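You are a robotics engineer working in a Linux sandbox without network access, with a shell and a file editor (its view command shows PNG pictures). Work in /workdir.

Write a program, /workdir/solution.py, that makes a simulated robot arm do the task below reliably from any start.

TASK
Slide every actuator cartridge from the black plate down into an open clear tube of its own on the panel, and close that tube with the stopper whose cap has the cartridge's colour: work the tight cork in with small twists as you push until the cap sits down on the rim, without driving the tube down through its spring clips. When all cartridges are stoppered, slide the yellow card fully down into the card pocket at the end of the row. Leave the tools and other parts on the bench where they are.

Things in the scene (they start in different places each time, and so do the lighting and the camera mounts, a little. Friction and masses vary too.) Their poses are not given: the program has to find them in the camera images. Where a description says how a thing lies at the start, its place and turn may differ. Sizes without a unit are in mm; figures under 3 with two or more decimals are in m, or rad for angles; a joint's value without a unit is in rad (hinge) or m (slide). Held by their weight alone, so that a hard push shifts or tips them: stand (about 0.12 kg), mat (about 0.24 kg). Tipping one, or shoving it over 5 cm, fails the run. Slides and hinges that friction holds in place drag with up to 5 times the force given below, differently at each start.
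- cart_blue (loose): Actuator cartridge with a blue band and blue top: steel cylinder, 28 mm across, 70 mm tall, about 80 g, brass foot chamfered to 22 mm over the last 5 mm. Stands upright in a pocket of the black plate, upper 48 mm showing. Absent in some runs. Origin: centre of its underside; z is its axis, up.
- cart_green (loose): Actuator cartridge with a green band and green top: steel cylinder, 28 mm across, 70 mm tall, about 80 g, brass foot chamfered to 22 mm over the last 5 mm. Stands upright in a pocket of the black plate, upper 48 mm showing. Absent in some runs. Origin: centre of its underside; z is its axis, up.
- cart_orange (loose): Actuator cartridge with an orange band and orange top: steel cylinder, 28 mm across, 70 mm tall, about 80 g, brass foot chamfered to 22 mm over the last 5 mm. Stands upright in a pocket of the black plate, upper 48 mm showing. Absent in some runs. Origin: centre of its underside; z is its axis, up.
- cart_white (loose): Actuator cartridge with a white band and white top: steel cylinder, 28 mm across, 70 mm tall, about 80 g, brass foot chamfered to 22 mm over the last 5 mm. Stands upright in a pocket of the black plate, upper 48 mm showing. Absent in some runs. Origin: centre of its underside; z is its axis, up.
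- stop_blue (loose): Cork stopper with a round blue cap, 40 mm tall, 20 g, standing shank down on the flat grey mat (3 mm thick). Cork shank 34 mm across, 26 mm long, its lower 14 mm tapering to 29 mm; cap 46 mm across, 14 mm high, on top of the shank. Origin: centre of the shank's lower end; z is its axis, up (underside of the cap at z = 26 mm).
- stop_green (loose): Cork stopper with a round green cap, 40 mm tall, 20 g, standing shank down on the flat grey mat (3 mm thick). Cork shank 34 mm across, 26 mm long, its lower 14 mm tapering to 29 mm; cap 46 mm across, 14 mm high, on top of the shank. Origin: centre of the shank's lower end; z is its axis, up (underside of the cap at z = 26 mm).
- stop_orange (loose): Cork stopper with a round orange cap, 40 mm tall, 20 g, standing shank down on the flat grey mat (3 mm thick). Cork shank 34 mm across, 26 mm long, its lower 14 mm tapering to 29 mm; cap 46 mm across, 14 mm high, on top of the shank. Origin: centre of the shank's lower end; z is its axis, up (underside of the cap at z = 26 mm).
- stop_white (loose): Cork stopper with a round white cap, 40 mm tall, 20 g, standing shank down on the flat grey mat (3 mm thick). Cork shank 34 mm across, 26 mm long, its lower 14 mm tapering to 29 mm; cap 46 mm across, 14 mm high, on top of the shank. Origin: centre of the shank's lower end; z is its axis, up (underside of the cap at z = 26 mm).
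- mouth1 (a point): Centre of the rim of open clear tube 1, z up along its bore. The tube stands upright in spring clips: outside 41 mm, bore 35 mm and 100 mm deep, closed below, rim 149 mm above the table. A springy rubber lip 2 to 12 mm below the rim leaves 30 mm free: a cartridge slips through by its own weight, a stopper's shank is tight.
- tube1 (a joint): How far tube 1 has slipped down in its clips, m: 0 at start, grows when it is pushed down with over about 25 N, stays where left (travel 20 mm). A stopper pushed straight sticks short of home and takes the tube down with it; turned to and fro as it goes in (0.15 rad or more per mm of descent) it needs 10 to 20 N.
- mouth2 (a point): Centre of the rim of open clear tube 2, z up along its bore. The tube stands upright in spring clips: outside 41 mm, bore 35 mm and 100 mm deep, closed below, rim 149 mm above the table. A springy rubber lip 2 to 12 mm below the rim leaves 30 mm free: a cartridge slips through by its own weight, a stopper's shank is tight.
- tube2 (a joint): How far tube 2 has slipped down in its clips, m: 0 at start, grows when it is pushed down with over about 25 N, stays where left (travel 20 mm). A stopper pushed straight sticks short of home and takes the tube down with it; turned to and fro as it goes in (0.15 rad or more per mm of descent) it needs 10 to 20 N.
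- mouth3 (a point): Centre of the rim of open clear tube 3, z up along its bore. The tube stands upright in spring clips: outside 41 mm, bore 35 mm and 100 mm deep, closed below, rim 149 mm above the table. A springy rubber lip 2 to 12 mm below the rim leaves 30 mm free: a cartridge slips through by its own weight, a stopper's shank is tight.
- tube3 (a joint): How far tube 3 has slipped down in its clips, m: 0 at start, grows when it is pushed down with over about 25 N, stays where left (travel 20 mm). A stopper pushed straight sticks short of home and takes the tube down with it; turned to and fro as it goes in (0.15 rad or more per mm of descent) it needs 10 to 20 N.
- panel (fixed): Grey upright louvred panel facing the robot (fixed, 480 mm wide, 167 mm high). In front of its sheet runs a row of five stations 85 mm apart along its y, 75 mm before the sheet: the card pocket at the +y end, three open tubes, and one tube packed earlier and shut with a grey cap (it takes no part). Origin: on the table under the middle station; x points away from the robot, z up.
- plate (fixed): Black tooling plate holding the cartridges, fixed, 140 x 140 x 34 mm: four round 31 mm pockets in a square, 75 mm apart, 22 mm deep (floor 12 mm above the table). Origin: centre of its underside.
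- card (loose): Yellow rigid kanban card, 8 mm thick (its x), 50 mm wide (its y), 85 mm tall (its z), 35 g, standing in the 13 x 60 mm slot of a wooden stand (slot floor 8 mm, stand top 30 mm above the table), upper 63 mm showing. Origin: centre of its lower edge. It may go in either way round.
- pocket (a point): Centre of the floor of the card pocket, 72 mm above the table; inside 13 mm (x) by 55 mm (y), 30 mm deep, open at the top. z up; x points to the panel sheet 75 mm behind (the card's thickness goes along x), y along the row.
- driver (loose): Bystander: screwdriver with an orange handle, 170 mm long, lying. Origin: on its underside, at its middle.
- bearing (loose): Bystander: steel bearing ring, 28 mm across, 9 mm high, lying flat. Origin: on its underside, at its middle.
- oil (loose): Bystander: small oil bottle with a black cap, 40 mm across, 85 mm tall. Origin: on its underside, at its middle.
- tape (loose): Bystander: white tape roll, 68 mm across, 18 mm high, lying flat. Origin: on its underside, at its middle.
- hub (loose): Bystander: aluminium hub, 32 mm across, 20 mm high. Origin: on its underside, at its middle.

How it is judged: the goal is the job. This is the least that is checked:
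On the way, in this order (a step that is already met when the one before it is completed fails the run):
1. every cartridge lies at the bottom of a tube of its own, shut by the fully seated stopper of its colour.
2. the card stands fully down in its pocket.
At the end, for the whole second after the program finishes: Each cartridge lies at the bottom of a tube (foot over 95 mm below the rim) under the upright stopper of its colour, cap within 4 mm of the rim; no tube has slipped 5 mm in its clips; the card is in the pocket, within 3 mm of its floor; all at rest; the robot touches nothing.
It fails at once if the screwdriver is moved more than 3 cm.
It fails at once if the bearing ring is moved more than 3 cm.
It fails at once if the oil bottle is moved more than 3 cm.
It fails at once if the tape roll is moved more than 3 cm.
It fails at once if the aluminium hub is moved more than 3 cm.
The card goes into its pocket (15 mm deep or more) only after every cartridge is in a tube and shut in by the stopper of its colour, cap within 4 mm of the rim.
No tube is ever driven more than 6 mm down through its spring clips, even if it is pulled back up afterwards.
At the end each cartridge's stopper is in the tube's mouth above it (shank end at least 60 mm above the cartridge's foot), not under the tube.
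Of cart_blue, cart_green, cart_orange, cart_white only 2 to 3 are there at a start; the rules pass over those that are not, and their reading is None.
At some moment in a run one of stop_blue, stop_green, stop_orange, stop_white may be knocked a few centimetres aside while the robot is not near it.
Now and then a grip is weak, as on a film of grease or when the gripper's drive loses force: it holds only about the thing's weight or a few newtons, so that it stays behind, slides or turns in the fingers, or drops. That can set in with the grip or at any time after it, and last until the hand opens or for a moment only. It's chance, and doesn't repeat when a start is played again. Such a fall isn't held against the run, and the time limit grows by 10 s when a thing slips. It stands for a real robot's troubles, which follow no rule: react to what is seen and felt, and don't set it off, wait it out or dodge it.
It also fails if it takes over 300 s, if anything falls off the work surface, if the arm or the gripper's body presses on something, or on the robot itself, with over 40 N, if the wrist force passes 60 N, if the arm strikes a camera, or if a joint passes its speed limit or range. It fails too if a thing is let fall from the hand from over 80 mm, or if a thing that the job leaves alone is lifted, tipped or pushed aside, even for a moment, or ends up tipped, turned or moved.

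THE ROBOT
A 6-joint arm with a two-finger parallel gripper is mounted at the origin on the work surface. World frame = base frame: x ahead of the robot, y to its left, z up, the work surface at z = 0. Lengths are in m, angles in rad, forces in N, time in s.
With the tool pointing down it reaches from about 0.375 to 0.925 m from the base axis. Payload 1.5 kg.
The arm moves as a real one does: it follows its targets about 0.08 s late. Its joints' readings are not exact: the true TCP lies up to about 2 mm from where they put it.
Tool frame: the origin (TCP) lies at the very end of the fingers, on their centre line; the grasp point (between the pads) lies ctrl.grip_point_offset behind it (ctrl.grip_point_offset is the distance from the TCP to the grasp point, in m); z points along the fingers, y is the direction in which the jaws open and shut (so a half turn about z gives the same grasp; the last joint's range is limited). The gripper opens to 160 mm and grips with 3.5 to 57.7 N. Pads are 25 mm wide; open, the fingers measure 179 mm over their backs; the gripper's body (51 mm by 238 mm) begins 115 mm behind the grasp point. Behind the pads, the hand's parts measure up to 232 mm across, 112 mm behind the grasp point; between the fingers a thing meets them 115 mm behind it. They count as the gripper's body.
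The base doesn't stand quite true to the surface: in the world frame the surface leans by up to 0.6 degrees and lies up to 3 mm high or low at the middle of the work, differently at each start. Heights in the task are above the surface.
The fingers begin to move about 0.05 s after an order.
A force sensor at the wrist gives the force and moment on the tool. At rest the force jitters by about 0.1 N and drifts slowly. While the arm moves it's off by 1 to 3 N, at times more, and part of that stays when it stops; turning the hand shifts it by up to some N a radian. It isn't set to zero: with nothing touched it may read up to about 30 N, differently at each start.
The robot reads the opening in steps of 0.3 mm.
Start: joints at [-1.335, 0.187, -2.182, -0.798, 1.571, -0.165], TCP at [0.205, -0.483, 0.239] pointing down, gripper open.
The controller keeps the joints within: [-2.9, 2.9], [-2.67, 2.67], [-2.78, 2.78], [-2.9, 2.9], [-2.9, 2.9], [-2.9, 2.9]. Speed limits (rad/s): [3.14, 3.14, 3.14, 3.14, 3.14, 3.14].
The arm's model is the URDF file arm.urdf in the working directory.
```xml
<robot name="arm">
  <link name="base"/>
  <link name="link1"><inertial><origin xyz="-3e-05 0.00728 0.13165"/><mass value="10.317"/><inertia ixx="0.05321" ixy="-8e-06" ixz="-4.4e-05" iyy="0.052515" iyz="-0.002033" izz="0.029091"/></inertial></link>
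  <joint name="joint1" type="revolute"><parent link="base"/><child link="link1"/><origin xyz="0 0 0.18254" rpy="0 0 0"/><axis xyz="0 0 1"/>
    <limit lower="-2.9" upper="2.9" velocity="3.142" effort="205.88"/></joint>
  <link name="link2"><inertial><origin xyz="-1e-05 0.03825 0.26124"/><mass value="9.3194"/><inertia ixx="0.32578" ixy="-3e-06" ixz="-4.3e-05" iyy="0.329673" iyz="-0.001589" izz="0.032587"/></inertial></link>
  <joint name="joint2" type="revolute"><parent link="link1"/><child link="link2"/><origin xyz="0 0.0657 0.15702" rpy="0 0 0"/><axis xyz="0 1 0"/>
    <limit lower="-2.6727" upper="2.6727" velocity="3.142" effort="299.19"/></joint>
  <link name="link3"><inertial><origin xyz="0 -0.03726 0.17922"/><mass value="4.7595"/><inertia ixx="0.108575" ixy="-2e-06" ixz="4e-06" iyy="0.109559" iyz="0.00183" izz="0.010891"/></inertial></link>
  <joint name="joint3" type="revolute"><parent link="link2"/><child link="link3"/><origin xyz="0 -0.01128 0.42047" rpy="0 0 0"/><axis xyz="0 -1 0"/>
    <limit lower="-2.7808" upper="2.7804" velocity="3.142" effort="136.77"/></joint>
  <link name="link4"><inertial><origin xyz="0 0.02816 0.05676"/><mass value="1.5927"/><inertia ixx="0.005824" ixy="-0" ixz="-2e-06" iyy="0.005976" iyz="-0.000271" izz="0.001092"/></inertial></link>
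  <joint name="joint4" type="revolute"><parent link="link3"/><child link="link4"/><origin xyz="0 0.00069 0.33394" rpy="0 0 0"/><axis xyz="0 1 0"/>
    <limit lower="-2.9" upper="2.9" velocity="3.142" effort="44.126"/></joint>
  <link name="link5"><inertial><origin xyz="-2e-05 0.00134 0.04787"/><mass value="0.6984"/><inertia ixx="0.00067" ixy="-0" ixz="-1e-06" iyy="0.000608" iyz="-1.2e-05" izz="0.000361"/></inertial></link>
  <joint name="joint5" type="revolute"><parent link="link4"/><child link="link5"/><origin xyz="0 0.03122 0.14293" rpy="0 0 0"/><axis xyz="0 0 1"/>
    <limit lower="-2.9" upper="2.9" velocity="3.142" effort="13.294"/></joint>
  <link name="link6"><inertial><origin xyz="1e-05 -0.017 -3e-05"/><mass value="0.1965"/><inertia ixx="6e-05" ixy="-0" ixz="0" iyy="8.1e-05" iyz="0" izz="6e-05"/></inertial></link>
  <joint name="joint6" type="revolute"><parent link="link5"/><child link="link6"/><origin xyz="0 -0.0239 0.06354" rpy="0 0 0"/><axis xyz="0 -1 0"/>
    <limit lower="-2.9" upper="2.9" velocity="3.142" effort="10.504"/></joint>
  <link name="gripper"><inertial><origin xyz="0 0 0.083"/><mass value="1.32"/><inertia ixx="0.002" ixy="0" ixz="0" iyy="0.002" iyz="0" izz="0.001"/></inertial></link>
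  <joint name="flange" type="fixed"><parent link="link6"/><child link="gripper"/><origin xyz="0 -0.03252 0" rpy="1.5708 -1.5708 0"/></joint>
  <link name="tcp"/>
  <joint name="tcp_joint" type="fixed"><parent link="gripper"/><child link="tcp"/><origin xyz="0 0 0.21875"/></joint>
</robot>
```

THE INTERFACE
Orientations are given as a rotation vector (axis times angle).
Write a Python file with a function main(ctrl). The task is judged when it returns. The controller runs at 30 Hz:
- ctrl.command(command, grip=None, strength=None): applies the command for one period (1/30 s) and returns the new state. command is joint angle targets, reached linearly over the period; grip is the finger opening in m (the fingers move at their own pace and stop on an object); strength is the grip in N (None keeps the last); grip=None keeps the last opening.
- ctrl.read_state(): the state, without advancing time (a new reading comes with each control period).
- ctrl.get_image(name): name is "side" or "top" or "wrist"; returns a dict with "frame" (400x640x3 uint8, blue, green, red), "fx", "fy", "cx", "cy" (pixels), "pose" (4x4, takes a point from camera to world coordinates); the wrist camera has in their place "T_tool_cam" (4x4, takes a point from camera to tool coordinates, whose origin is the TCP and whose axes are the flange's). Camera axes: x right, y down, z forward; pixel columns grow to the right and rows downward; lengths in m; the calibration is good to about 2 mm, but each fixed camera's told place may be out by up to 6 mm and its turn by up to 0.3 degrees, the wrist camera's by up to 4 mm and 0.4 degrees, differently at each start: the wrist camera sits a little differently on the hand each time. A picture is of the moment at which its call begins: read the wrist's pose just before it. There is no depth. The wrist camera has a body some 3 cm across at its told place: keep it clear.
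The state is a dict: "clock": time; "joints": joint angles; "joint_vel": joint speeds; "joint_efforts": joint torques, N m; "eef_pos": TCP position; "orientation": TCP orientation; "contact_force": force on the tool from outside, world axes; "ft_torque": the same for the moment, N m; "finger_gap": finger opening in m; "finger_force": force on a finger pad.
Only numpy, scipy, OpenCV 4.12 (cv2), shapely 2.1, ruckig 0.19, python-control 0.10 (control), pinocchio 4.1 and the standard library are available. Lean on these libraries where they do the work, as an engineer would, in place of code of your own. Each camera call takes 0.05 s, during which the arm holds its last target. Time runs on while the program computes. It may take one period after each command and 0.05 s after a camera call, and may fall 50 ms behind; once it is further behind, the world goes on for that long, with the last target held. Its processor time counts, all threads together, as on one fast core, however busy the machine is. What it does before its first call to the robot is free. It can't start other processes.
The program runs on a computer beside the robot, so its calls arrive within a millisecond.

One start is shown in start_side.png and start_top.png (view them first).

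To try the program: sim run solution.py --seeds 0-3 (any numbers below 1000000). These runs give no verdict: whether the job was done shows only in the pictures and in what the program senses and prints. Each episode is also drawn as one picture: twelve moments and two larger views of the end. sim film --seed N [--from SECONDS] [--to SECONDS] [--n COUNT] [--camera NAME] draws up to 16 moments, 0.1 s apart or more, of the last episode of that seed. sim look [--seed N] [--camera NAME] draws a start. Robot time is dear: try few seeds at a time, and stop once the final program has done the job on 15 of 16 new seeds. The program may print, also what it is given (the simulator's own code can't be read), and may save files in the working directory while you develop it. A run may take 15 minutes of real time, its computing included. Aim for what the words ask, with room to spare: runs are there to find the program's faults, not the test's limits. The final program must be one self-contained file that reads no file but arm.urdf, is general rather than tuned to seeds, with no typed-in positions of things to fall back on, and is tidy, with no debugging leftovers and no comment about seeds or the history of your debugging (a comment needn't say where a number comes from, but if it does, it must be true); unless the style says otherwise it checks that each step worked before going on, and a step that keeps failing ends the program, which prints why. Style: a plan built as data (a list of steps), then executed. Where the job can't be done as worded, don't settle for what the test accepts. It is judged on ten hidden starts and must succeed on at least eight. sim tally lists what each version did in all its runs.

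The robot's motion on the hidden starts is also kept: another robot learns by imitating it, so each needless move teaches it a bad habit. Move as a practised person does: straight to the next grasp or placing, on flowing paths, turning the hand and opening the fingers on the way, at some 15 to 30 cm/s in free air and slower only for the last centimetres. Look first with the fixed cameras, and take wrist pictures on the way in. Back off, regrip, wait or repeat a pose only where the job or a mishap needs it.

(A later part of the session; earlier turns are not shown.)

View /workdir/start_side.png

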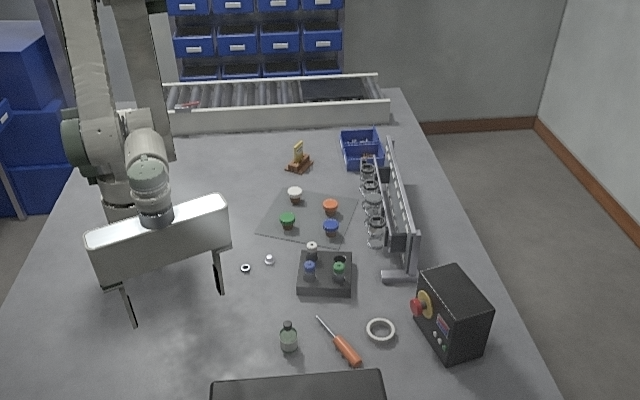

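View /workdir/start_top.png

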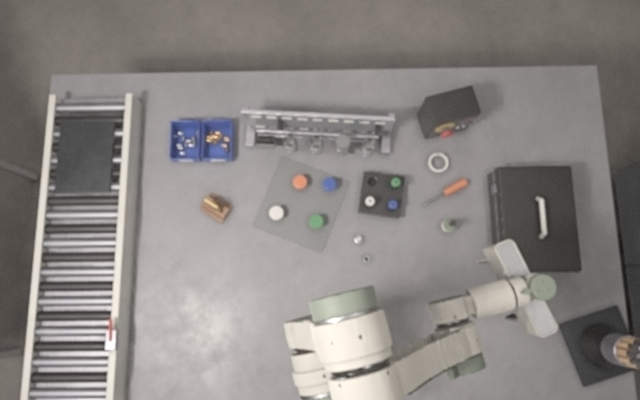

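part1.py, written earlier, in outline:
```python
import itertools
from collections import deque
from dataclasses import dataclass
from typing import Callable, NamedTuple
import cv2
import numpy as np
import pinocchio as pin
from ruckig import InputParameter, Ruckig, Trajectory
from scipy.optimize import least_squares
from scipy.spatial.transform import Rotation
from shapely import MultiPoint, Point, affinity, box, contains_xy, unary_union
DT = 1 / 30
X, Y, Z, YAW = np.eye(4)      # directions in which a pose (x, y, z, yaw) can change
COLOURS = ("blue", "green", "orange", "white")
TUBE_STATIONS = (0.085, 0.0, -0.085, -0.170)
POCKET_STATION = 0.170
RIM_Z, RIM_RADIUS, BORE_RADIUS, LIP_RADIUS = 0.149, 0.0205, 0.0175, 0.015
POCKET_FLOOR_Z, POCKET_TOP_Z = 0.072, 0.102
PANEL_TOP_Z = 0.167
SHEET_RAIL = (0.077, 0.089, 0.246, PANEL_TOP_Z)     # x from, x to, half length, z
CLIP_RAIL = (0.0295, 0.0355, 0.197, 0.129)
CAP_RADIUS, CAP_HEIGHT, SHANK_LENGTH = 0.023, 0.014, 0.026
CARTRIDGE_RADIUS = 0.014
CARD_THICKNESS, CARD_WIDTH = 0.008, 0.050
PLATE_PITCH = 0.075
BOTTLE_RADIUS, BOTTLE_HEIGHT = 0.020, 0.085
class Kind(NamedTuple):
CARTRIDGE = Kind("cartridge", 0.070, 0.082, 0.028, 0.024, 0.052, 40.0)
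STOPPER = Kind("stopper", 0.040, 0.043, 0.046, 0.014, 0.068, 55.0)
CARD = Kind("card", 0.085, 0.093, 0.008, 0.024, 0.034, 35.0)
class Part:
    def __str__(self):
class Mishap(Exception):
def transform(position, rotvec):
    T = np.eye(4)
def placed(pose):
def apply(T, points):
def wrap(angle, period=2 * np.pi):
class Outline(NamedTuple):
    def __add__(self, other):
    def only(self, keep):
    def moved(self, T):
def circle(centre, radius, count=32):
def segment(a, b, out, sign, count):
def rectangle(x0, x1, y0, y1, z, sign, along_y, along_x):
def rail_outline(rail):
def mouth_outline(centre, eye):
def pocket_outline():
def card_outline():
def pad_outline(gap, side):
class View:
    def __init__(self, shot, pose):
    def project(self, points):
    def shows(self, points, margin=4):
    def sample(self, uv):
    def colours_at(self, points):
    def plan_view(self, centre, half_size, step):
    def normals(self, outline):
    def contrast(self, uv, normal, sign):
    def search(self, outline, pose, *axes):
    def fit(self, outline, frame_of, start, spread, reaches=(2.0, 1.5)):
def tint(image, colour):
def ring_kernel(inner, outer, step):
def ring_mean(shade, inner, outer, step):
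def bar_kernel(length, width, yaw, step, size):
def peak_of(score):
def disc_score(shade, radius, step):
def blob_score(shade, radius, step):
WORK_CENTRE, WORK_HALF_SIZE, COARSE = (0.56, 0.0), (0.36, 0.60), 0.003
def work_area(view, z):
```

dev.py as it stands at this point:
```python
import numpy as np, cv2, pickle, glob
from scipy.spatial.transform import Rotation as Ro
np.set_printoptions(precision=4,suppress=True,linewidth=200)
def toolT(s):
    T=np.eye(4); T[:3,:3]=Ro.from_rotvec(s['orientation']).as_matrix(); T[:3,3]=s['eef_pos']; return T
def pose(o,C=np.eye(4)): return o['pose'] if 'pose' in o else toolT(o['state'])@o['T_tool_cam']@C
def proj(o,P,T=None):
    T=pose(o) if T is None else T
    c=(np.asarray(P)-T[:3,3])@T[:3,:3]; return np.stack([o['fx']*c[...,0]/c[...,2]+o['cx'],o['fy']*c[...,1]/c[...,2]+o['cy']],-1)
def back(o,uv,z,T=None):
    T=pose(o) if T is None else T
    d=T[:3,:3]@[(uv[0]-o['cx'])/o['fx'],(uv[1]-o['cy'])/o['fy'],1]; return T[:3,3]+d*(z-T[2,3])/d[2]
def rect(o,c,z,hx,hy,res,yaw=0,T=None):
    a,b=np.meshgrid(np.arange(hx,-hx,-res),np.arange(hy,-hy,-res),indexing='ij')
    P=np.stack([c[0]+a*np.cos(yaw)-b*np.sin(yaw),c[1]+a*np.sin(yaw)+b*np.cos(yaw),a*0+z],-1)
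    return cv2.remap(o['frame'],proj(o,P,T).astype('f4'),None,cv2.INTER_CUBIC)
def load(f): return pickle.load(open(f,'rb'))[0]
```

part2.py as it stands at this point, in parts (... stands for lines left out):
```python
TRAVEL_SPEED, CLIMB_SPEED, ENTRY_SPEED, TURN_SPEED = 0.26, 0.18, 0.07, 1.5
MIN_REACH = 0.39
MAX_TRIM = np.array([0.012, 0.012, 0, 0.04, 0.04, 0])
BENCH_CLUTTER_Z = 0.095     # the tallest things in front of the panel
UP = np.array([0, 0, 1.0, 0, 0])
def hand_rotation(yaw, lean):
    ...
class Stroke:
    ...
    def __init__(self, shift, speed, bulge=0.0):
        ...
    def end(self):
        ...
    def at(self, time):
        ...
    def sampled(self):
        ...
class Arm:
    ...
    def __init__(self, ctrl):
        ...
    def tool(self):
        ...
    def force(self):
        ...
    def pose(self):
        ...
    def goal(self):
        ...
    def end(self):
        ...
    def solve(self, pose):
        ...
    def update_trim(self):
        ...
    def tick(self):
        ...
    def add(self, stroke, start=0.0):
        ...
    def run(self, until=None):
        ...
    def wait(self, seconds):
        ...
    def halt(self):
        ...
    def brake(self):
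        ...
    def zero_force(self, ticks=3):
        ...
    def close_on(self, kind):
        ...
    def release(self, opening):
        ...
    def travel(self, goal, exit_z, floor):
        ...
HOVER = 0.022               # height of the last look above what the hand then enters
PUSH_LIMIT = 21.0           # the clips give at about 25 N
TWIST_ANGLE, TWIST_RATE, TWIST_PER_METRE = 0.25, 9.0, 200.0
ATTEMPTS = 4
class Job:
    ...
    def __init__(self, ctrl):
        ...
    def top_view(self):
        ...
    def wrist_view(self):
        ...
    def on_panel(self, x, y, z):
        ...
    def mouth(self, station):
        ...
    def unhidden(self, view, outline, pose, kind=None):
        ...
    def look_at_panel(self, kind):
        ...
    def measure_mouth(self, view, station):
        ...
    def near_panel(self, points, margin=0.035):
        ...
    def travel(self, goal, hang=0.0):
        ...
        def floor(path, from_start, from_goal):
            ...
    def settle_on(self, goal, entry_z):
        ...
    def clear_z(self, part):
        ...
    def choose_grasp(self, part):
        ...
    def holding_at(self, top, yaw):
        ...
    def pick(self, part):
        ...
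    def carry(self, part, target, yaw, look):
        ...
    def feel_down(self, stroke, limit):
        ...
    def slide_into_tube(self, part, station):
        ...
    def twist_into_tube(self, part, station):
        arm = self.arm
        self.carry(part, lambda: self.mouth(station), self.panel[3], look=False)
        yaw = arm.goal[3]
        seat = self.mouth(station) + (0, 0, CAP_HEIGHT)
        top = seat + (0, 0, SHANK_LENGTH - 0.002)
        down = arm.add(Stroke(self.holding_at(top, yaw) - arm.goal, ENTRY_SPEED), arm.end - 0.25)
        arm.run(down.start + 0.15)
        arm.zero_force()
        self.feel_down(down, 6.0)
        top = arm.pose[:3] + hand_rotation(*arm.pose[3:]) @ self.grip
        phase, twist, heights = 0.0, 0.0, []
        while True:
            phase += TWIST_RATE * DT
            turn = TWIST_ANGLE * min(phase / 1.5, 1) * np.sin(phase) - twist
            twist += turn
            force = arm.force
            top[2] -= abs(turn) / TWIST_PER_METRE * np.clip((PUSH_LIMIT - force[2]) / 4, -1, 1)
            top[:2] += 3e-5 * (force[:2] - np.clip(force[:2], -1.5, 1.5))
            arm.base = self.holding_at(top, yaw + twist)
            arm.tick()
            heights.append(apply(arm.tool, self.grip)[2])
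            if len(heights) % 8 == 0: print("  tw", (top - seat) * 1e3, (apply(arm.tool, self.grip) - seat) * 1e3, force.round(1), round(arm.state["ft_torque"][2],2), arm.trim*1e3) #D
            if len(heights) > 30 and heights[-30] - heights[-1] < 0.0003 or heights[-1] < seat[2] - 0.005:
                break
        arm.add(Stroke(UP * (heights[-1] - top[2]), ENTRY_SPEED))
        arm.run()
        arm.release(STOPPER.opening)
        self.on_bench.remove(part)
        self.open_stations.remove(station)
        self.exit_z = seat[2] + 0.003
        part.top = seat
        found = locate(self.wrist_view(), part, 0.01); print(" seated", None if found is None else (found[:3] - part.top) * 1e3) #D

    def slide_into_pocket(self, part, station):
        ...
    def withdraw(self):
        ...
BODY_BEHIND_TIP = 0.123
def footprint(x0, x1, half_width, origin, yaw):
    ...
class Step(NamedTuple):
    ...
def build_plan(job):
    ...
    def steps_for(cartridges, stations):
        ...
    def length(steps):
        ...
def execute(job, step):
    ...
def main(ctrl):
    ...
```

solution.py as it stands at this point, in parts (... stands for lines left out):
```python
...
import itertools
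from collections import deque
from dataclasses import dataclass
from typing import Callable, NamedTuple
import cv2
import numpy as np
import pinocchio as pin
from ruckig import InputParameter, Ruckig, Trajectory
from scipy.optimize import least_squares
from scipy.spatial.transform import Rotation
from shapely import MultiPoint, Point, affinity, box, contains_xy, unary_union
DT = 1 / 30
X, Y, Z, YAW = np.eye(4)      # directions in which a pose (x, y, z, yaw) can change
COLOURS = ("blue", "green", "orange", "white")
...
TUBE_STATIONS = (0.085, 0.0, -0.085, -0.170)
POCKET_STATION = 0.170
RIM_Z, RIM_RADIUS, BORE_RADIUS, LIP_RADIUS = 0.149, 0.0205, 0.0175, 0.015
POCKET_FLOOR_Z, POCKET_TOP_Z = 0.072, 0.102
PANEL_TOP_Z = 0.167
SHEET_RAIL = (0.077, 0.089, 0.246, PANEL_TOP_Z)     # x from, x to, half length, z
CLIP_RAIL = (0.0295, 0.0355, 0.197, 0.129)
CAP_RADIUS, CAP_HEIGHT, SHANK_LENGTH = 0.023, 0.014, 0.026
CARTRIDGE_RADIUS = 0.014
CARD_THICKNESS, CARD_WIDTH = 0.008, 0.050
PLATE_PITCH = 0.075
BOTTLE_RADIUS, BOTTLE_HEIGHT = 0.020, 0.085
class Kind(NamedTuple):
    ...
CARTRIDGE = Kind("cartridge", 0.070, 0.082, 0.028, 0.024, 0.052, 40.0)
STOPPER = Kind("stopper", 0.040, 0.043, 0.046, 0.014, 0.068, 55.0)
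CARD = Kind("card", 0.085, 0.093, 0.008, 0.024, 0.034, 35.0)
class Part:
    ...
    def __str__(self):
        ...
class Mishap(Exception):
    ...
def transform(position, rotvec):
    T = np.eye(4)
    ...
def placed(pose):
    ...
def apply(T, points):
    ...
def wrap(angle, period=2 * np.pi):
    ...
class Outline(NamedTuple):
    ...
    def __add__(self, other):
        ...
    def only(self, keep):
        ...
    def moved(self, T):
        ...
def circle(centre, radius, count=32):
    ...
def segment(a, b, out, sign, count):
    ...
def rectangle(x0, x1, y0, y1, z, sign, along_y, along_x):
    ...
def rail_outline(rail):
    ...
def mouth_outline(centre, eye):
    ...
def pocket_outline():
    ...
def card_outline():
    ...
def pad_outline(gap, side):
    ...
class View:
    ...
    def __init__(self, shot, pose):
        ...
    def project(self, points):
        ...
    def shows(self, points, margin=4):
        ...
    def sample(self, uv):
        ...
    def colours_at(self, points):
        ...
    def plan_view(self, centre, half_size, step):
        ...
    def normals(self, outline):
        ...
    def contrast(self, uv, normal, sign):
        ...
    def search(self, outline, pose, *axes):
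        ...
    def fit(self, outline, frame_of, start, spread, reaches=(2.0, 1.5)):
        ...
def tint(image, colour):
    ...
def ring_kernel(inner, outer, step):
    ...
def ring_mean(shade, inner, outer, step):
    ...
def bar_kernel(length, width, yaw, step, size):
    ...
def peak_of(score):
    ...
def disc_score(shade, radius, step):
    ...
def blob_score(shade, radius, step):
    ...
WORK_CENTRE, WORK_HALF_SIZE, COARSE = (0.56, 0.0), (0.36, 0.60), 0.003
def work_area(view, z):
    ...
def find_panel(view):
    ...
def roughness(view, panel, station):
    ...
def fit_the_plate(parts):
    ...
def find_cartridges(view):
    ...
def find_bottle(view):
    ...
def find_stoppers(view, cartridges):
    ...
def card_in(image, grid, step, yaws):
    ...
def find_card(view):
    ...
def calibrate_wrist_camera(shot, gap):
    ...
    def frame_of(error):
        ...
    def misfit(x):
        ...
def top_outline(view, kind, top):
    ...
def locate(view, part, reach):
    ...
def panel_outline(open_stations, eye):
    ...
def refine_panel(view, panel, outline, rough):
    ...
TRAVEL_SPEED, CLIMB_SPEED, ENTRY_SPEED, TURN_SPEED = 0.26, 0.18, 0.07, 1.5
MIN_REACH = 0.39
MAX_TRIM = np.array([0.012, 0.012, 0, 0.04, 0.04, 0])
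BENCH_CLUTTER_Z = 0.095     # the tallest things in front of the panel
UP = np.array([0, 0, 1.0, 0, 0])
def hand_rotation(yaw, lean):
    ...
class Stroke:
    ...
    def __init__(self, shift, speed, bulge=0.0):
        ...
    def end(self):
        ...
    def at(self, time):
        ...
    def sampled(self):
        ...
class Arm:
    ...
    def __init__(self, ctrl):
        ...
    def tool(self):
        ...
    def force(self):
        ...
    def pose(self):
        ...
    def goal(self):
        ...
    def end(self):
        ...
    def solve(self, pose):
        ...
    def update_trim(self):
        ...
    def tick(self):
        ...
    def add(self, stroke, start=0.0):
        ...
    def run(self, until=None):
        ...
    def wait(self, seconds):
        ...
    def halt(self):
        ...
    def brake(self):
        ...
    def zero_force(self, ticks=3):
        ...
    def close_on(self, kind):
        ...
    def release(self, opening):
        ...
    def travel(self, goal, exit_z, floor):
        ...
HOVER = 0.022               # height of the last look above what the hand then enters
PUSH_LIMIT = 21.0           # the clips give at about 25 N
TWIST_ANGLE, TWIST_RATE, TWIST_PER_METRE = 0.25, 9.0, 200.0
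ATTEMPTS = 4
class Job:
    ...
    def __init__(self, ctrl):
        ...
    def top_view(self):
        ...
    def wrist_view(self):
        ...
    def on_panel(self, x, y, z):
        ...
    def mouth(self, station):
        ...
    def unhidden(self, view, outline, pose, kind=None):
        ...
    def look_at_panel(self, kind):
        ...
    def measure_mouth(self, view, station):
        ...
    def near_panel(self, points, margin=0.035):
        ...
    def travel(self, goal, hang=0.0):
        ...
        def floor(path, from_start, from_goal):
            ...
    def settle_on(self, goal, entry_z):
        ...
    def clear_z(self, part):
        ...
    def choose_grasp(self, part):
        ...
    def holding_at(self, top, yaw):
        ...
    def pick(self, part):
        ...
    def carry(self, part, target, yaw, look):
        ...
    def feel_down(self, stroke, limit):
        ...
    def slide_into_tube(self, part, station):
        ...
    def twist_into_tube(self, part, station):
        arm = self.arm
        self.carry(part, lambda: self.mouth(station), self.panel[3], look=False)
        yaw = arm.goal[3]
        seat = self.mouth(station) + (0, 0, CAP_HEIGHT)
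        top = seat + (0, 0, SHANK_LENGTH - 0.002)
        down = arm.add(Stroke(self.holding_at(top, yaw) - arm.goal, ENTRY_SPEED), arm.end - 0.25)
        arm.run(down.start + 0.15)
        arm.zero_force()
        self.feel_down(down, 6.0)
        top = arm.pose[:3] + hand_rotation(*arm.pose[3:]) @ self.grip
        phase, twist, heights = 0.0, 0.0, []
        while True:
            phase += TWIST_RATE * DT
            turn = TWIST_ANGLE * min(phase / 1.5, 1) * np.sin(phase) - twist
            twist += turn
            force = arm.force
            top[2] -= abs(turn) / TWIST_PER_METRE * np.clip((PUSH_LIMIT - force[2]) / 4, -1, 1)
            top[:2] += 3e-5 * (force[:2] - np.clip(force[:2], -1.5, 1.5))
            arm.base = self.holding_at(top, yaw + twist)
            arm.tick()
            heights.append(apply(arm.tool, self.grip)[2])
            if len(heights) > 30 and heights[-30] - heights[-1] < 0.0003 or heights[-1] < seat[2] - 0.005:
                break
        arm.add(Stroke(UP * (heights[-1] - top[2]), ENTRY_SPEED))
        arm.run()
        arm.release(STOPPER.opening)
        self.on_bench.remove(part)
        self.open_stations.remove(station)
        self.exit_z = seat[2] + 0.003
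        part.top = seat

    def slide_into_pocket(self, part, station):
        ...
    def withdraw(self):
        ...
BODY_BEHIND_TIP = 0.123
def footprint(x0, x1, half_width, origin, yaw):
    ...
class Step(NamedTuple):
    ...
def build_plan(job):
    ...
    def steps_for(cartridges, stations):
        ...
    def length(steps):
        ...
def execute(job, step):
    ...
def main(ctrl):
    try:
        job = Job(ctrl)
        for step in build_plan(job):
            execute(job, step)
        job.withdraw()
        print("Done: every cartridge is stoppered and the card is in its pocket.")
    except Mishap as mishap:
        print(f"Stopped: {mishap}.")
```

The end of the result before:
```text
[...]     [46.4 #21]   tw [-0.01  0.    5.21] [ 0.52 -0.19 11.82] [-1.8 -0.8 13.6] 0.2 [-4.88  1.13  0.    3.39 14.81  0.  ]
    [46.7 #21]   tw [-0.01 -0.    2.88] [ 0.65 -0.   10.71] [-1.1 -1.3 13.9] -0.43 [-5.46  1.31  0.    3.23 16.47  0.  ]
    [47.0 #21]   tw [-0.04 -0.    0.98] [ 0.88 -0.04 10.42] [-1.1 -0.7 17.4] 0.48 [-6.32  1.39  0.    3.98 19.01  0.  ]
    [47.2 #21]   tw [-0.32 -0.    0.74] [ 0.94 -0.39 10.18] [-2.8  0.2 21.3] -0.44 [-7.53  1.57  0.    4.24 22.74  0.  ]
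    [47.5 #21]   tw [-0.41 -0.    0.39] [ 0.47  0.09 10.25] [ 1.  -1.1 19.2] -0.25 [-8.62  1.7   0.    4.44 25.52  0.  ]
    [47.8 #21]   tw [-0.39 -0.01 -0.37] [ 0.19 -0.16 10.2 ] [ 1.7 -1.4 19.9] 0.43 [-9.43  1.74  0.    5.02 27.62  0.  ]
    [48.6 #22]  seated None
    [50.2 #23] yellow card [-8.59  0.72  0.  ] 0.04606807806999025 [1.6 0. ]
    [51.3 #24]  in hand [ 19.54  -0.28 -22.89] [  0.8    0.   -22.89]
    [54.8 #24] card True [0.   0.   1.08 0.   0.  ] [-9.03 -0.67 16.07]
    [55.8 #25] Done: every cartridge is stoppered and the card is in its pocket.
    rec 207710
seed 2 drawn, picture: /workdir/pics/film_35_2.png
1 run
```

```bash
cd /workdir; python3 - <<'E'
import pickle,cv2,numpy as np
S,log=pickle.load(open('runs/207710.pkl','rb'))
z=lambda a,k:cv2.resize(a,None,fx=k,fy=k,interpolation=cv2.INTER_CUBIC)
cv2.imwrite('m.png',np.vstack([z(S[22]['frame'][160:320,170:600],3.5),z(S[18]['frame'][110:270,170:600],3.5),np.hstack([z(S[i]['frame'][160:320,230:445],3.5) for i in (7,8)])[:,:1505] if 0 else cv2.resize(np.hstack([S[i]['frame'][160:320,230:445] for i in (7,8)]),(1505,560),interpolation=cv2.INTER_CUBIC)]))
E
sim film --seed 2 --from 16 --to 18 --n 4 --camera wrist
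```

View /workdir/m.png

```text
picture: /workdir/pics/part_0_2.png
```

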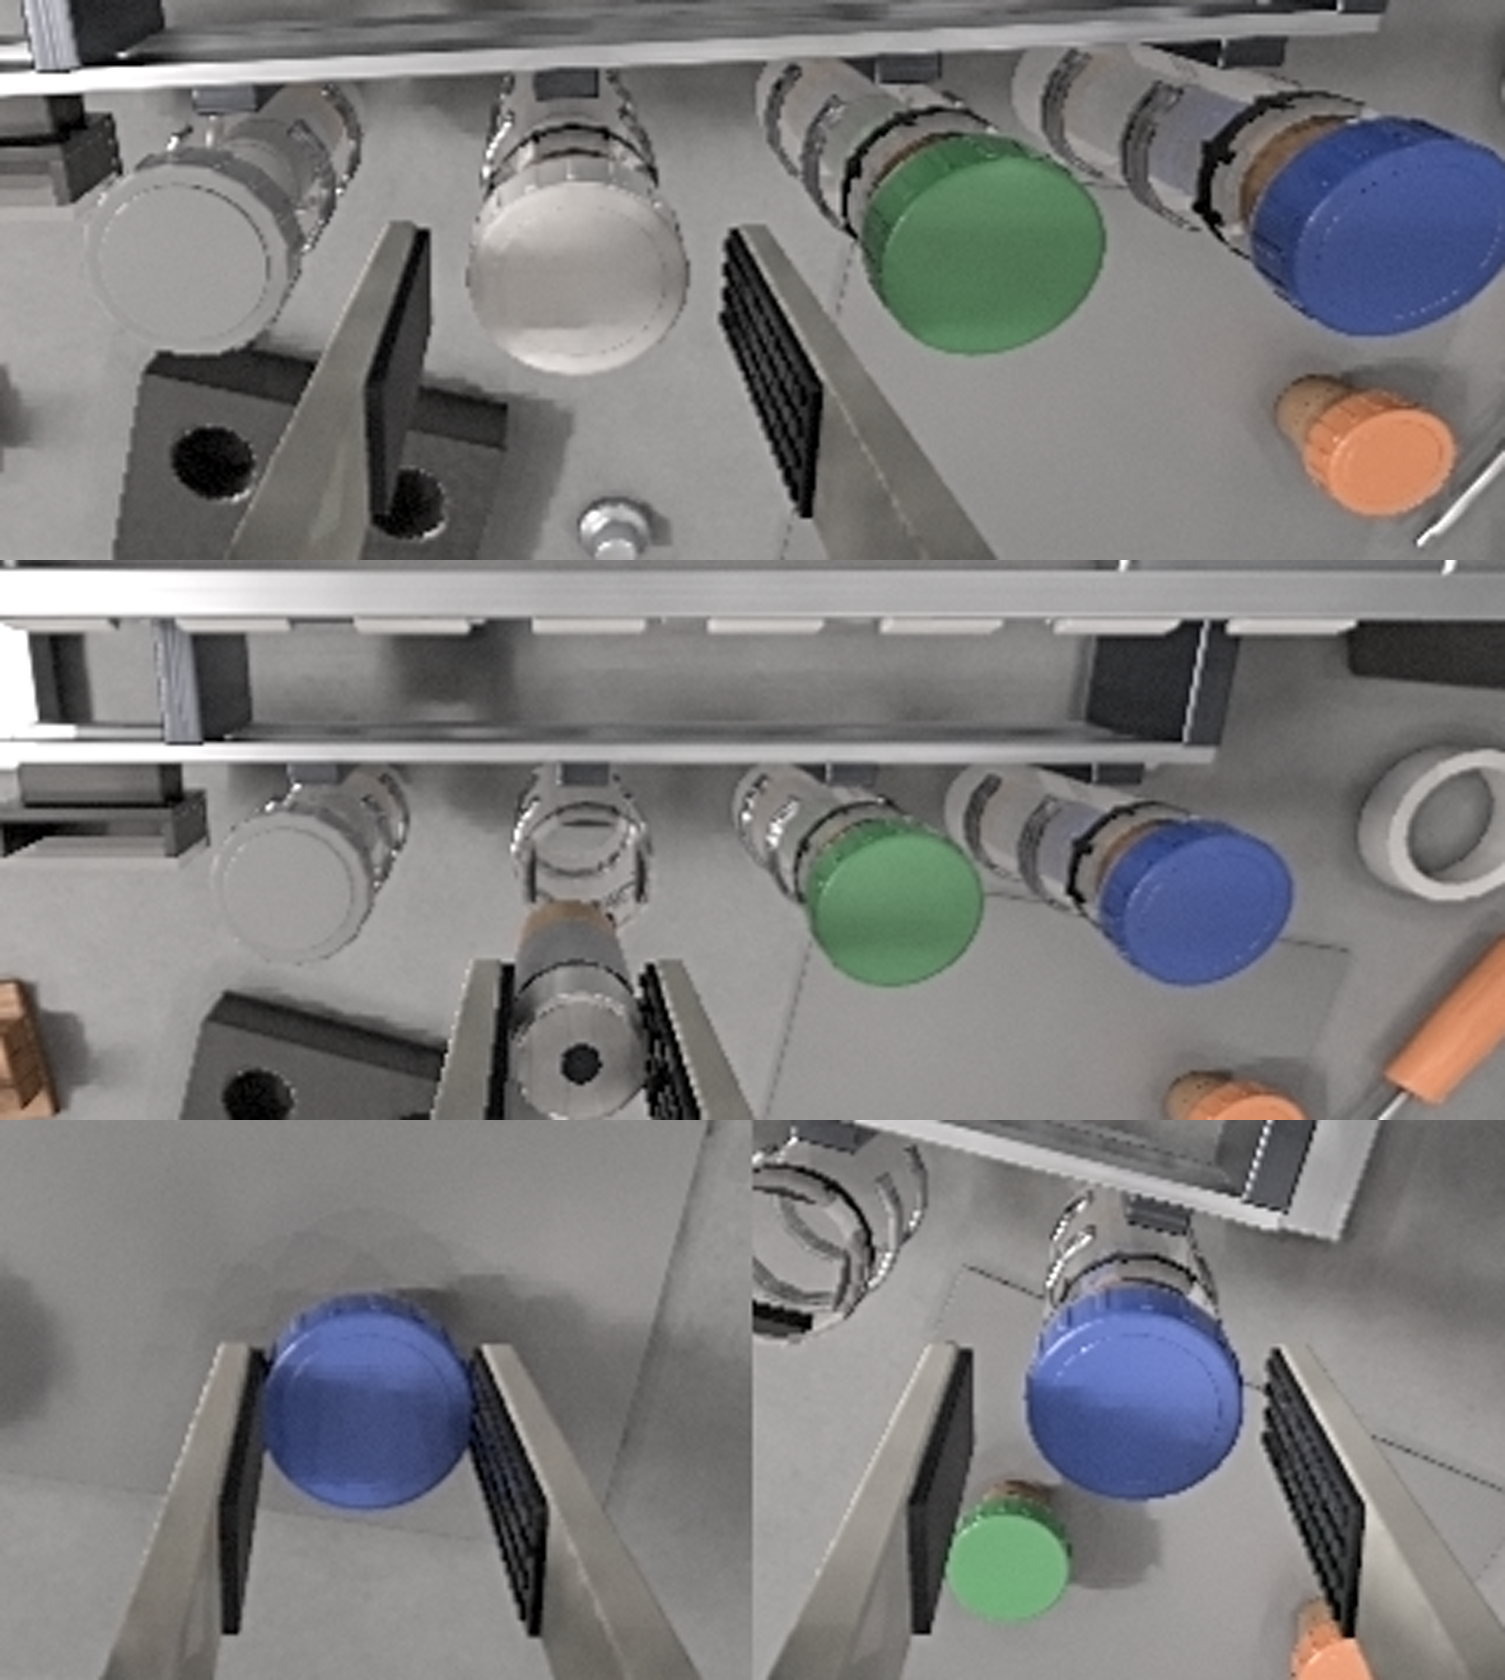

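```bash
cd /workdir; cat > t12.py <<'E'
from part1 import *
from dev import load,glob,toolT
np.set_printoptions(precision=1,suppress=True,linewidth=200)
L=load('runs/207710.pkl'); v=View(L[0],L[0]['pose']); p=find_panel(v); C,_=calibrate_wrist_camera(L[1],L[1]['state']['finger_gap'])
p=p+[-.0048,-.002,0,0]; ims=[]
for st,col,ii in ((-.17,'blue',(8,11,12,15,18,19,22)),(-.085,'green',(15,18,19,22)),(0,'white',(22,)),(.085,'grey',(4,11,12,15,18,19,22))):
    A=np.zeros((3,3));b=np.zeros(3); z0=.163 if col=='grey' else .173
    for i in ii:
        w=View(L[i],toolT(L[i]['state'])@C); q=np.r_[apply(placed(p),(0,st,z0)),0]
        if not w.shows(q[:3],30): continue
        ol=top_outline(w,STOPPER,q[:3]); q,_=w.search(ol,q,(X,.01,.001),(Y,.01,.001),(Z,.008,.002)); q,a=w.fit(ol,placed,q,(.003,.003,.005,1e-5))
        print(col,i,apply(np.linalg.inv(placed(p)),q[:3])*1e3,round(a,2)); d=q[:3]-w.pose[:3,3]; d/=np.linalg.norm(d); P=np.eye(3)-np.outer(d,d); A+=P; b+=P@q[:3]
        uv=w.project(apply(placed(q),ol.points)); c=uv.mean(0).astype(int)-50; im=cv2.resize(cv2.getRectSubPix(L[i]['frame'],(100,100),tuple(c+49.5)),None,fx=3,fy=3,interpolation=cv2.INTER_CUBIC)
        for x in ((uv-c+.5)*3-.5).round().astype(int): cv2.circle(im,tuple(x),1,(0,0,255),-1)
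        ims.append(im)
    if len(ii)>1: print('  tri',apply(np.linalg.inv(placed(p)),np.linalg.solve(A,b))*1e3)
while len(ims)%5: ims.append(ims[0]*0)
cv2.imwrite('m.png',np.vstack([np.hstack(ims[i:i+5]) for i in range(0,len(ims),5)]))
E
python3 t12.py
```

View /workdir/m.png

```text
blue 8 [  -2.7 -168.6  172. ] 0.69
blue 11 [  -4.1 -169.3  170.3] 0.71
blue 12 [  -5.  -169.8  169.1] 0.6
blue 15 [  -5.2 -170.5  168.6] 0.56
blue 18 [  -4.5 -169.7  170. ] 0.73
blue 19 [  -7.2 -174.8  165.3] 0.48
blue 22 [  -6.  -172.7  167.3] 0.4
  tri [  -3.9 -168.8  171.3]
green 15 [ -2.9 -83.8 173.6] 0.75
green 18 [ -1.7 -81.4 178.5] 0.71
green 19 [ -4.8 -84.  171.6] 0.73
green 22 [ -4.2 -83.9 172.2] 0.81
  tri [ -4.1 -83.9 172. ]
white 22 [ -4.6   0.8 172.6] 0.58
grey 4 [ -2.4  90.2 155.9] 0.65
grey 11 [ -2.9  88.  156.3] 0.65
grey 12 [ -4.4  89.2 157. ] 0.69
grey 15 [ -4.4  89.4 155.9] 0.71
grey 18 [ -4.8  86.2 154. ] 0.62
grey 19 [ -5.3  87.3 156.5] 0.75
grey 22 [ -4.6  86.7 156.9] 0.73
  tri [ -1.3  83.9 163.6]
```

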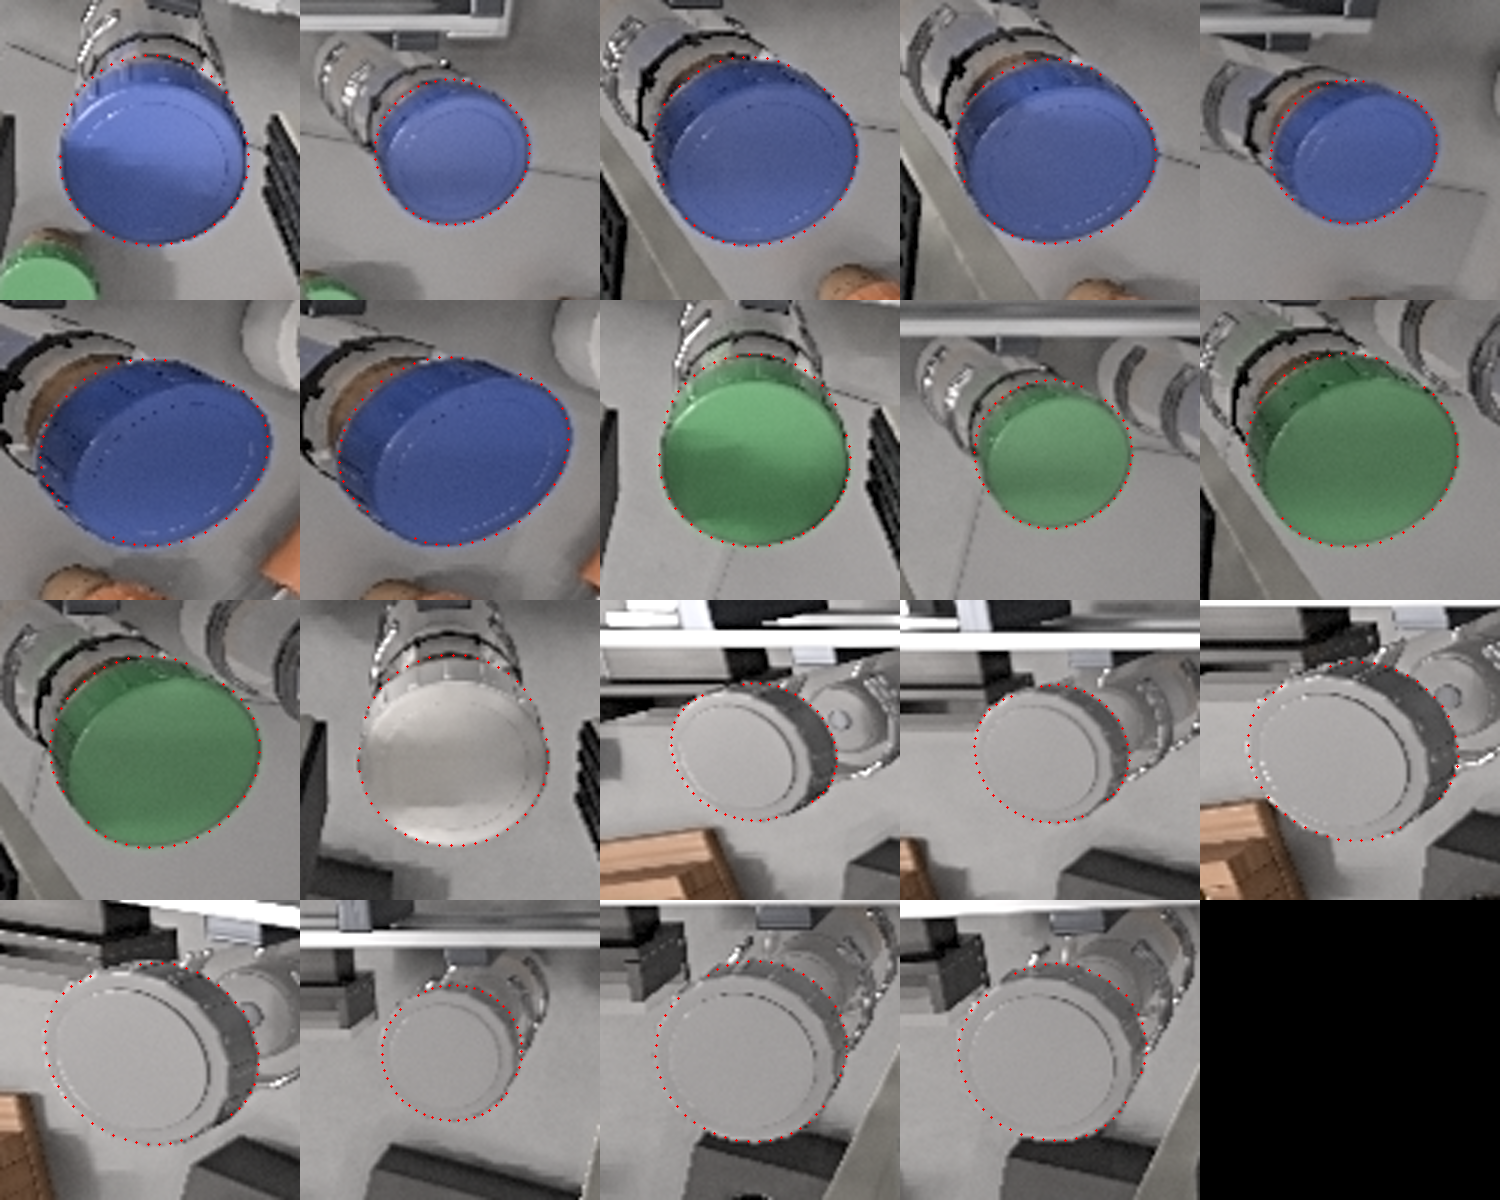

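```bash
cd /workdir; python3 - <<'E'
s=open('trial.py').read()
s=s.replace("        phase, twist, heights = 0.0, 0.0, []\n","        phase, twist, heights = 0.0, 0.0, []\n        mode=3-len(self.open_stations); PUSH_LIMIT=[30,22,22][mode]; TWIST_ANGLE,TWIST_RATE=[(.25,9),(.5,5),(.25,9)][mode]; lean0=arm.goal[4]\n")
s=s.replace("            arm.base = self.holding_at(top, yaw + twist)\n","            if mode==2: arm.base[4]=lean0+.04*np.sin(phase/2)*min(phase/20,1)\n            arm.base = self.holding_at(top, yaw + twist)\n")
s=s.replace("if len(heights) % 8 == 0:","if len(heights) % 3 == 0 and heights[-1]-seat[2]<.013:").replace(', arm.trim*1e3) #D',')').replace("heights[-30]","heights[-45]").replace("len(heights) > 30","len(heights) > 45")
s=s.replace("        for step in build_plan(job):","        for step in build_plan(job)[:-1]:")
open('exp.py','w').write(s)
E
sim run exp.py --seeds 2 | grep -E "tw|peaks|seated|Stop"
```

```text
  peaks (forces smoothed over 0.04 s; joint_speed as a share of its limit): {'wrist_N': 31.37, 'joint_speed': 0.85}
    [14.6 #7]   tw [-0.41  0.    8.04] [ 0.37 -0.37 12.87] [-2.8 -0.5  7.1] -0.27
    [14.7 #7]   tw [-0.51  0.    7.76] [ 0.35 -0.23 12.36] [-2.6  0.7  9.7] -0.22
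    [14.8 #7]   tw [-0.52  0.    7.03] [ 0.28 -0.09 12.27] [-1.7  0.1  8.8] 0.32
    [14.9 #7]   tw [-0.56  0.    5.94] [ 0.09 -0.28 11.79] [-2.1 -0.7  9.1] 0.34
    [15.0 #7]   tw [-0.58  0.    5.32] [ 0.04 -0.39 11.09] [-2.2 -0.6  9.8] 0.32
    [15.1 #7]   tw [-0.62  0.    5.  ] [-0.07 -0.41 10.75] [-1.4 -1.4 10.1] 0.15
    [15.2 #7]   tw [-0.62  0.    3.99] [-0.11 -0.43 10.59] [-1.3 -1.2 10.7] -0.36
    [15.3 #7]   tw [-0.63  0.    3.05] [ 0.07 -0.27 10.04] [-1.7 -0.7 12. ] -0.34
    [15.4 #7]   tw [-0.65  0.    2.77] [ 0.12 -0.09  9.47] [-1.3 -0.1 12.7] -0.33
    [15.5 #7]   tw [-0.65  0.    2.03] [ 0.   -0.03  9.35] [-1.1 -0.7 12.4] 0.4
    [15.6 #7]   tw [-0.65  0.    0.95] [-0.07 -0.18  8.76] [-0.4 -1.4 11.3] 0.47
    [15.7 #7]   tw [-0.68  0.    0.34] [ 0.06 -0.32  8.38] [-2.1 -0.2 15.9] 0.38
    [15.8 #7]   tw [-0.69  0.    0.01] [ 0.13 -0.56  8.3 ] [-0.8 -1.1 15.6] 0.07
    [15.9 #7]   tw [-0.71  0.   -1.  ] [ 0.09 -0.37  8.25] [-2. -0. 17.] -0.47
    [16.0 #7]   tw [-0.72  0.   -1.94] [ 0.33 -0.43  8.1 ] [-1.  -0.6 17.9] -0.48
    [16.1 #7]   tw [-0.87  0.   -2.21] [ 0.45 -0.29  7.97] [-3.4 -0.3 21.7] -0.41
    [16.2 #7]   tw [-1.06  0.   -2.96] [ 0.41 -0.05  7.93] [-3.6  0.3 21.9] 0.48
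    [16.3 #7]   tw [-1.16  0.   -4.04] [ 0.15 -0.24  7.82] [-2.  -1.5 23.5] 0.47
    [16.4 #7]   tw [-1.23  0.   -4.64] [ 0.13 -0.31  7.69] [-2.3 -0.1 25.8] 0.39
    [16.5 #7]   tw [-0.97 -0.22 -4.98] [-2.22  0.12  3.44] [ 8.9 -5.4  4.3] -0.14
    [16.6 #7]   tw [-0.2  -0.63 -6.  ] [-2.1  0.6  2.2] [ 9.9 -5.6  2.9] -0.65
    [16.7 #7]   tw [ 0.29 -0.91 -6.93] [-1.3   0.21  1.27] [ 4.8 -3.3  9.5] -0.48
    [16.8 #7]   tw [ 0.42 -1.05 -7.19] [-0.7  -0.    0.21] [ 1.8 -3.  12. ] -0.33
    [16.9 #7]   tw [ 0.42 -1.09 -7.96] [-0.46 -0.19 -0.13] [-0.6 -1.2 14.7] 0.59
    [17.0 #7]   tw [ 0.4  -1.15 -9.04] [-0.03 -0.33 -0.84] [-2.  -1.5 17.2] 0.6
    [17.1 #7]   tw [ 0.18 -1.14 -9.62] [ 0.66 -0.43 -0.88] [-6.   2.  22.6] 0.43
    [17.2 #7]   tw [-0.38 -0.99 -9.98] [ 0.83 -0.35 -0.92] [-8.1  3.  23.2] -0.04
    [17.3 #7]   tw [ -0.88  -0.84 -11.01] [ 0.62 -0.98 -0.92] [-6.6  3.4 24.4] -0.53
    [17.4 #7]   tw [ -1.34  -0.74 -11.92] [ 0.58 -0.72 -1.05] [-5.6  3.1 25.4] -0.45
    [17.5 #7]   tw [ -1.67  -0.53 -12.18] [ 0.39 -0.21 -1.38] [-5.1  3.5 24.8] -0.33
    [17.6 #7]   tw [ -1.74  -0.41 -12.96] [ 0.27 -0.22 -1.49] [-1.4  2.8 22.8] 0.71
    [17.7 #7]   tw [ -1.74  -0.33 -14.04] [-0.11 -0.69 -1.61] [-1.   1.9 25.4] 0.63
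    [17.8 #7]   tw [ -1.74  -0.3  -14.6 ] [-0.4  -0.73 -1.78] [-1.   2.  24.5] 0.63
    [17.9 #7]   tw [ -1.74  -0.25 -14.98] [-0.53 -0.54 -1.98] [-0.1  2.7 25.3] 0.12
    [18.0 #7]   tw [ -1.74  -0.2  -16.01] [-0.41 -0.55 -1.98] [ 1.2  1.9 24.8] -0.53
    [18.1 #7]   tw [ -1.74  -0.16 -16.87] [-0.46 -0.59 -2.4 ] [ 1.4  1.4 26.9] -0.35
    [18.2 #7]   tw [ -1.62  -0.07 -17.12] [-0.62 -0.56 -2.95] [ 3.   2.  25.4] 0.08
    [18.3 #7]   tw [ -1.44  -0.03 -17.91] [-0.74 -0.4  -3.13] [ 3.7  1.7 25.4] 0.65
    [18.4 #7]   tw [ -1.23  -0.01 -18.98] [-0.75 -0.52 -3.71] [ 3.5  1.3 26. ] 0.59
    [18.5 #7]   tw [ -0.95  -0.01 -19.53] [-1.01 -0.5  -5.19] [ 5.2  0.7 25.6] 0.48
    [19.1 #8]  seated [ 1.16 -0.81 -0.  ]
    [31.8 #14]   tw [-1.91 -0.39  7.68] [-1.06 -0.25 12.97] [-2.7  1.7 12.1] 0.4
    [31.9 #14]   tw [-2.   -0.39  6.84] [-1.19 -0.71 12.21] [-2.5  0.5 13.3] 0.31
    [31.9 #14]   tw [-2.07 -0.39  6.54] [-1.47 -0.83 11.66] [-2.5  0.9 13.1] 0.48
    [32.0 #14]   tw [-2.17 -0.39  6.22] [-1.52 -0.73 11.59] [-2.4  0.9 13.1] 0.26
    [32.1 #14]   tw [-2.2  -0.39  5.38] [-1.56 -0.87 11.53] [-1.2  0.3 11.6] -0.37
    [32.2 #14]   tw [-2.23 -0.39  4.2 ] [-1.28 -0.77 11.41] [-1.5  1.3 14.7] -0.41
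    [32.4 #14]   tw [-2.37 -0.31  3.04] [-0.87 -0.51 11.2 ] [-3.2  3.2 18.5] -0.49
    [32.5 #14]   tw [-2.62 -0.11  2.91] [-0.78 -0.12 11.04] [-3.7  3.3 21.2] -0.48
    [32.5 #14]   tw [-2.91  0.11  2.98] [-1.11  0.09 10.91] [-4.6  4.  23.3] -0.4
    [32.6 #14]   tw [-2.99  0.32  2.81] [-2.81  0.25  9.08] [ 1.3  2.1 12.8] -0.02
    [32.8 #14]   tw [-2.51  0.32  2.1 ] [-3.56  0.16  8.1 ] [8.7 0.6 2.9] 0.49
    [32.9 #14]   tw [-1.84  0.34  0.99] [-3.26  0.39  7.46] [7.4 2.2 6.7] 0.15
    [33.0 #14]   tw [-1.42  0.34 -0.25] [-2.77 -0.13  6.15] [5.1 0.2 8.2] 0.36
    [33.0 #14]   tw [-1.23  0.34 -1.31] [-2.44 -0.34  4.76] [ 3.9  0.8 10.9] 0.31
    [33.1 #14]   tw [-1.15  0.34 -1.93] [-2.2  -0.41  3.59] [ 2.2  0.7 10.6] 0.56
    [33.2 #14]   tw [-1.09  0.34 -2.08] [-2.2  -0.51  2.81] [ 1.2 -0.3 11.2] 0.42
    [33.4 #14]   tw [-1.09  0.34 -2.64] [-2.03 -0.49  2.65] [-1.3  0.  12.4] -0.48
    [33.5 #14]   tw [-1.09  0.34 -3.66] [-1.39 -0.37  2.28] [ 0.1 -0.5 12.7] -0.64
    [33.5 #14]   tw [-1.37  0.34 -4.6 ] [-0.81 -0.35  2.19] [-6.8  1.2 20.2] -0.72
    [33.6 #14]   tw [-1.98  0.36 -4.64] [-0.55 -0.04  2.23] [-8.6  1.6 22.4] -0.63
    [33.8 #14]   tw [-2.57  0.39 -4.59] [-0.67  0.53  2.22] [-7.2  1.6 22. ] -0.5
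    [33.9 #14]   tw [-2.84  0.46 -4.59] [-1.13  0.87  2.23] [-2.1  1.9 17. ] -0.5
    [34.0 #14]   tw [-2.84  0.46 -4.99] [-1.59  1.05  2.31] [ 0.3  1.5 16.4] 0.2
    [34.0 #14]   tw [-2.84  0.46 -5.9 ] [-1.85  0.6   2.21] [ 0.4  0.2 15.4] 0.67
    [34.1 #14]   tw [-2.82  0.46 -7.11] [-1.78  0.47  2.24] [ 1.6  0.3 16.7] 0.63
    [34.2 #14]   tw [-2.82  0.46 -7.83] [-1.57  0.01  2.22] [-0.1 -0.6 19.2] 0.68
    [34.4 #14]   tw [-2.82  0.42 -7.75] [-1.52 -0.13  2.21] [-0.4 -2.3 21.7] 0.66
    [34.5 #14]   tw [-2.89  0.42 -7.65] [-1.74 -0.32  2.23] [-3.  -0.3 24.9] 0.49
    [34.5 #14]   tw [-2.84  0.34 -7.76] [-1.78 -0.18  2.21] [ 3.  -2.1 19.9] 0.29
    [34.6 #14]   tw [-2.64  0.24 -8.35] [-2.06 -0.42  2.2 ] [ 3.3 -2.9 19.9] -0.56
    [34.8 #14]   tw [-2.56  0.2  -8.71] [-2.05 -0.16  2.21] [ 3.3 -2.3 19. ] -0.53
    [34.9 #14]   tw [-2.47  0.17 -8.66] [-2.04  0.17  2.18] [ 2.1 -0.7 22.7] -0.67
    [35.5 #15]  seated [-5.81 -0.02  0.  ]
    [48.7 #21]   tw [ 0.35 -0.    5.94] [ 1.49 -0.06 12.77] [3.  0.9 9.4] 0.34
    [48.8 #21]   tw [ 0.42 -0.    5.32] [ 1.5  -0.08 12.27] [ 2.3 -0.7 10.5] 0.27
    [48.9 #21]   tw [ 0.42 -0.    5.  ] [ 1.57 -0.36 11.98] [ 0.7 -0.6 14.8] 0.24
    [49.0 #21]   tw [ 0.42 -0.    3.99] [ 1.27 -0.3  11.66] [ 0.6  0.4 14.4] -0.47
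    [49.1 #21]   tw [ 0.42 -0.    3.13] [ 1.13 -0.09 11.21] [-1.6  1.  19.2] -0.46
    [49.2 #21]   tw [ 0.35 -0.    2.98] [ 0.96  0.06 11.03] [-3.4  0.5 22.2] -0.3
    [49.3 #21]   tw [ 0.22 -0.    2.87] [ 0.61 -0.05 11.01] [-2.7  0.  21.1] 0.49
    [49.4 #21]   tw [ 0.22 -0.    2.13] [-0.28  0.17 10.24] [-1.5  0.1 18.9] 0.17
    [49.5 #21]   tw [ 0.61 -0.02  1.53] [-1.54 -0.07  7.38] [ 8.9 -1.3  4.2] 0.28
    [49.6 #21]   tw [ 1.11 -0.02  1.2 ] [-1.17  0.34  6.47] [ 4.5 -0.4  7.7] 0.12
    [49.7 #21]   tw [ 1.2  -0.02  0.18] [0.04 0.26 6.01] [3.9 0.  7.9] -0.54
    [49.8 #21]   tw [ 1.41 -0.02 -0.75] [0.73 0.18 4.92] [3.7 1.  7. ] -0.36
    [49.9 #21]   tw [ 1.48 -0.02 -1.02] [1.23 0.01 3.92] [2.3 0.1 8.6] -0.25
    [50.0 #21]   tw [ 1.48 -0.02 -1.77] [1.41 0.16 3.58] [1.3 0.9 9.6] 0.44
    [50.1 #21]   tw [ 1.5  -0.02 -2.86] [ 1.5  -0.04  2.76] [ 1.5 -0.7  8.3] 0.61
    [50.2 #21]   tw [ 1.5  -0.02 -3.45] [1.62 0.13 2.11] [-0.4 -1.4 10.3] 0.38
    [50.3 #21]   tw [ 1.28 -0.02 -3.79] [2.09 0.24 2.18] [-4.3  0.3 17.2] 0.07
    [50.4 #21]   tw [ 0.91 -0.02 -4.63] [ 1.86 -0.32  2.1 ] [-6.7  1.  19.7] -0.66
    [50.5 #21]   tw [ 0.35 -0.02 -4.54] [ 1.57 -0.14  2.1 ] [-7.   1.4 21.9] -0.62
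    [50.6 #21]   tw [ 0.06 -0.02 -4.59] [0.88 0.05 2.19] [-3.   0.7 19.3] -0.34
    [50.7 #21]   tw [-0.02 -0.02 -5.32] [0.64 0.06 2.27] [-2.1 -0.  18.4] 0.58
    [50.8 #21]   tw [-0.02 -0.02 -6.4 ] [ 0.67 -0.02  2.18] [-0.3  0.8 16.2] 0.65
    [50.9 #21]   tw [-0.07  0.01 -6.77] [0.89 0.01 2.17] [-2.4  1.3 21.2] 0.42
    [51.0 #21]   tw [-0.24  0.01 -6.64] [ 1.   -0.12  2.3 ] [-2.6  1.3 23.3] -0.04
    [51.1 #21]   tw [-0.31  0.01 -6.39] [0.79 0.05 2.14] [-0.5  0.3 21.8] -0.54
    [51.2 #21]   tw [-0.25  0.01 -7.17] [0.57 0.11 2.11] [ 2.9 -0.2 16.1] -0.53
    [51.3 #21]   tw [-0.08  0.01 -7.42] [ 0.81 -0.16  2.07] [ 4.5  1.4 15.3] -0.29
    [51.4 #21]   tw [ 0.02  0.02 -8.12] [0.95 0.02 2.15] [ 2.6  0.9 18.3] 0.68
    [51.5 #21]   tw [ 0.11  0.02 -8.8 ] [ 1.06 -0.09  2.04] [-0.3  0.7 20.8] 0.56
    [51.6 #21]   tw [ 0.11  0.02 -8.68] [ 1.29 -0.02  2.02] [-1.  -0.4 23.1] 0.51
    [52.3 #22]  seated [-2.3   1.41  0.  ]
```

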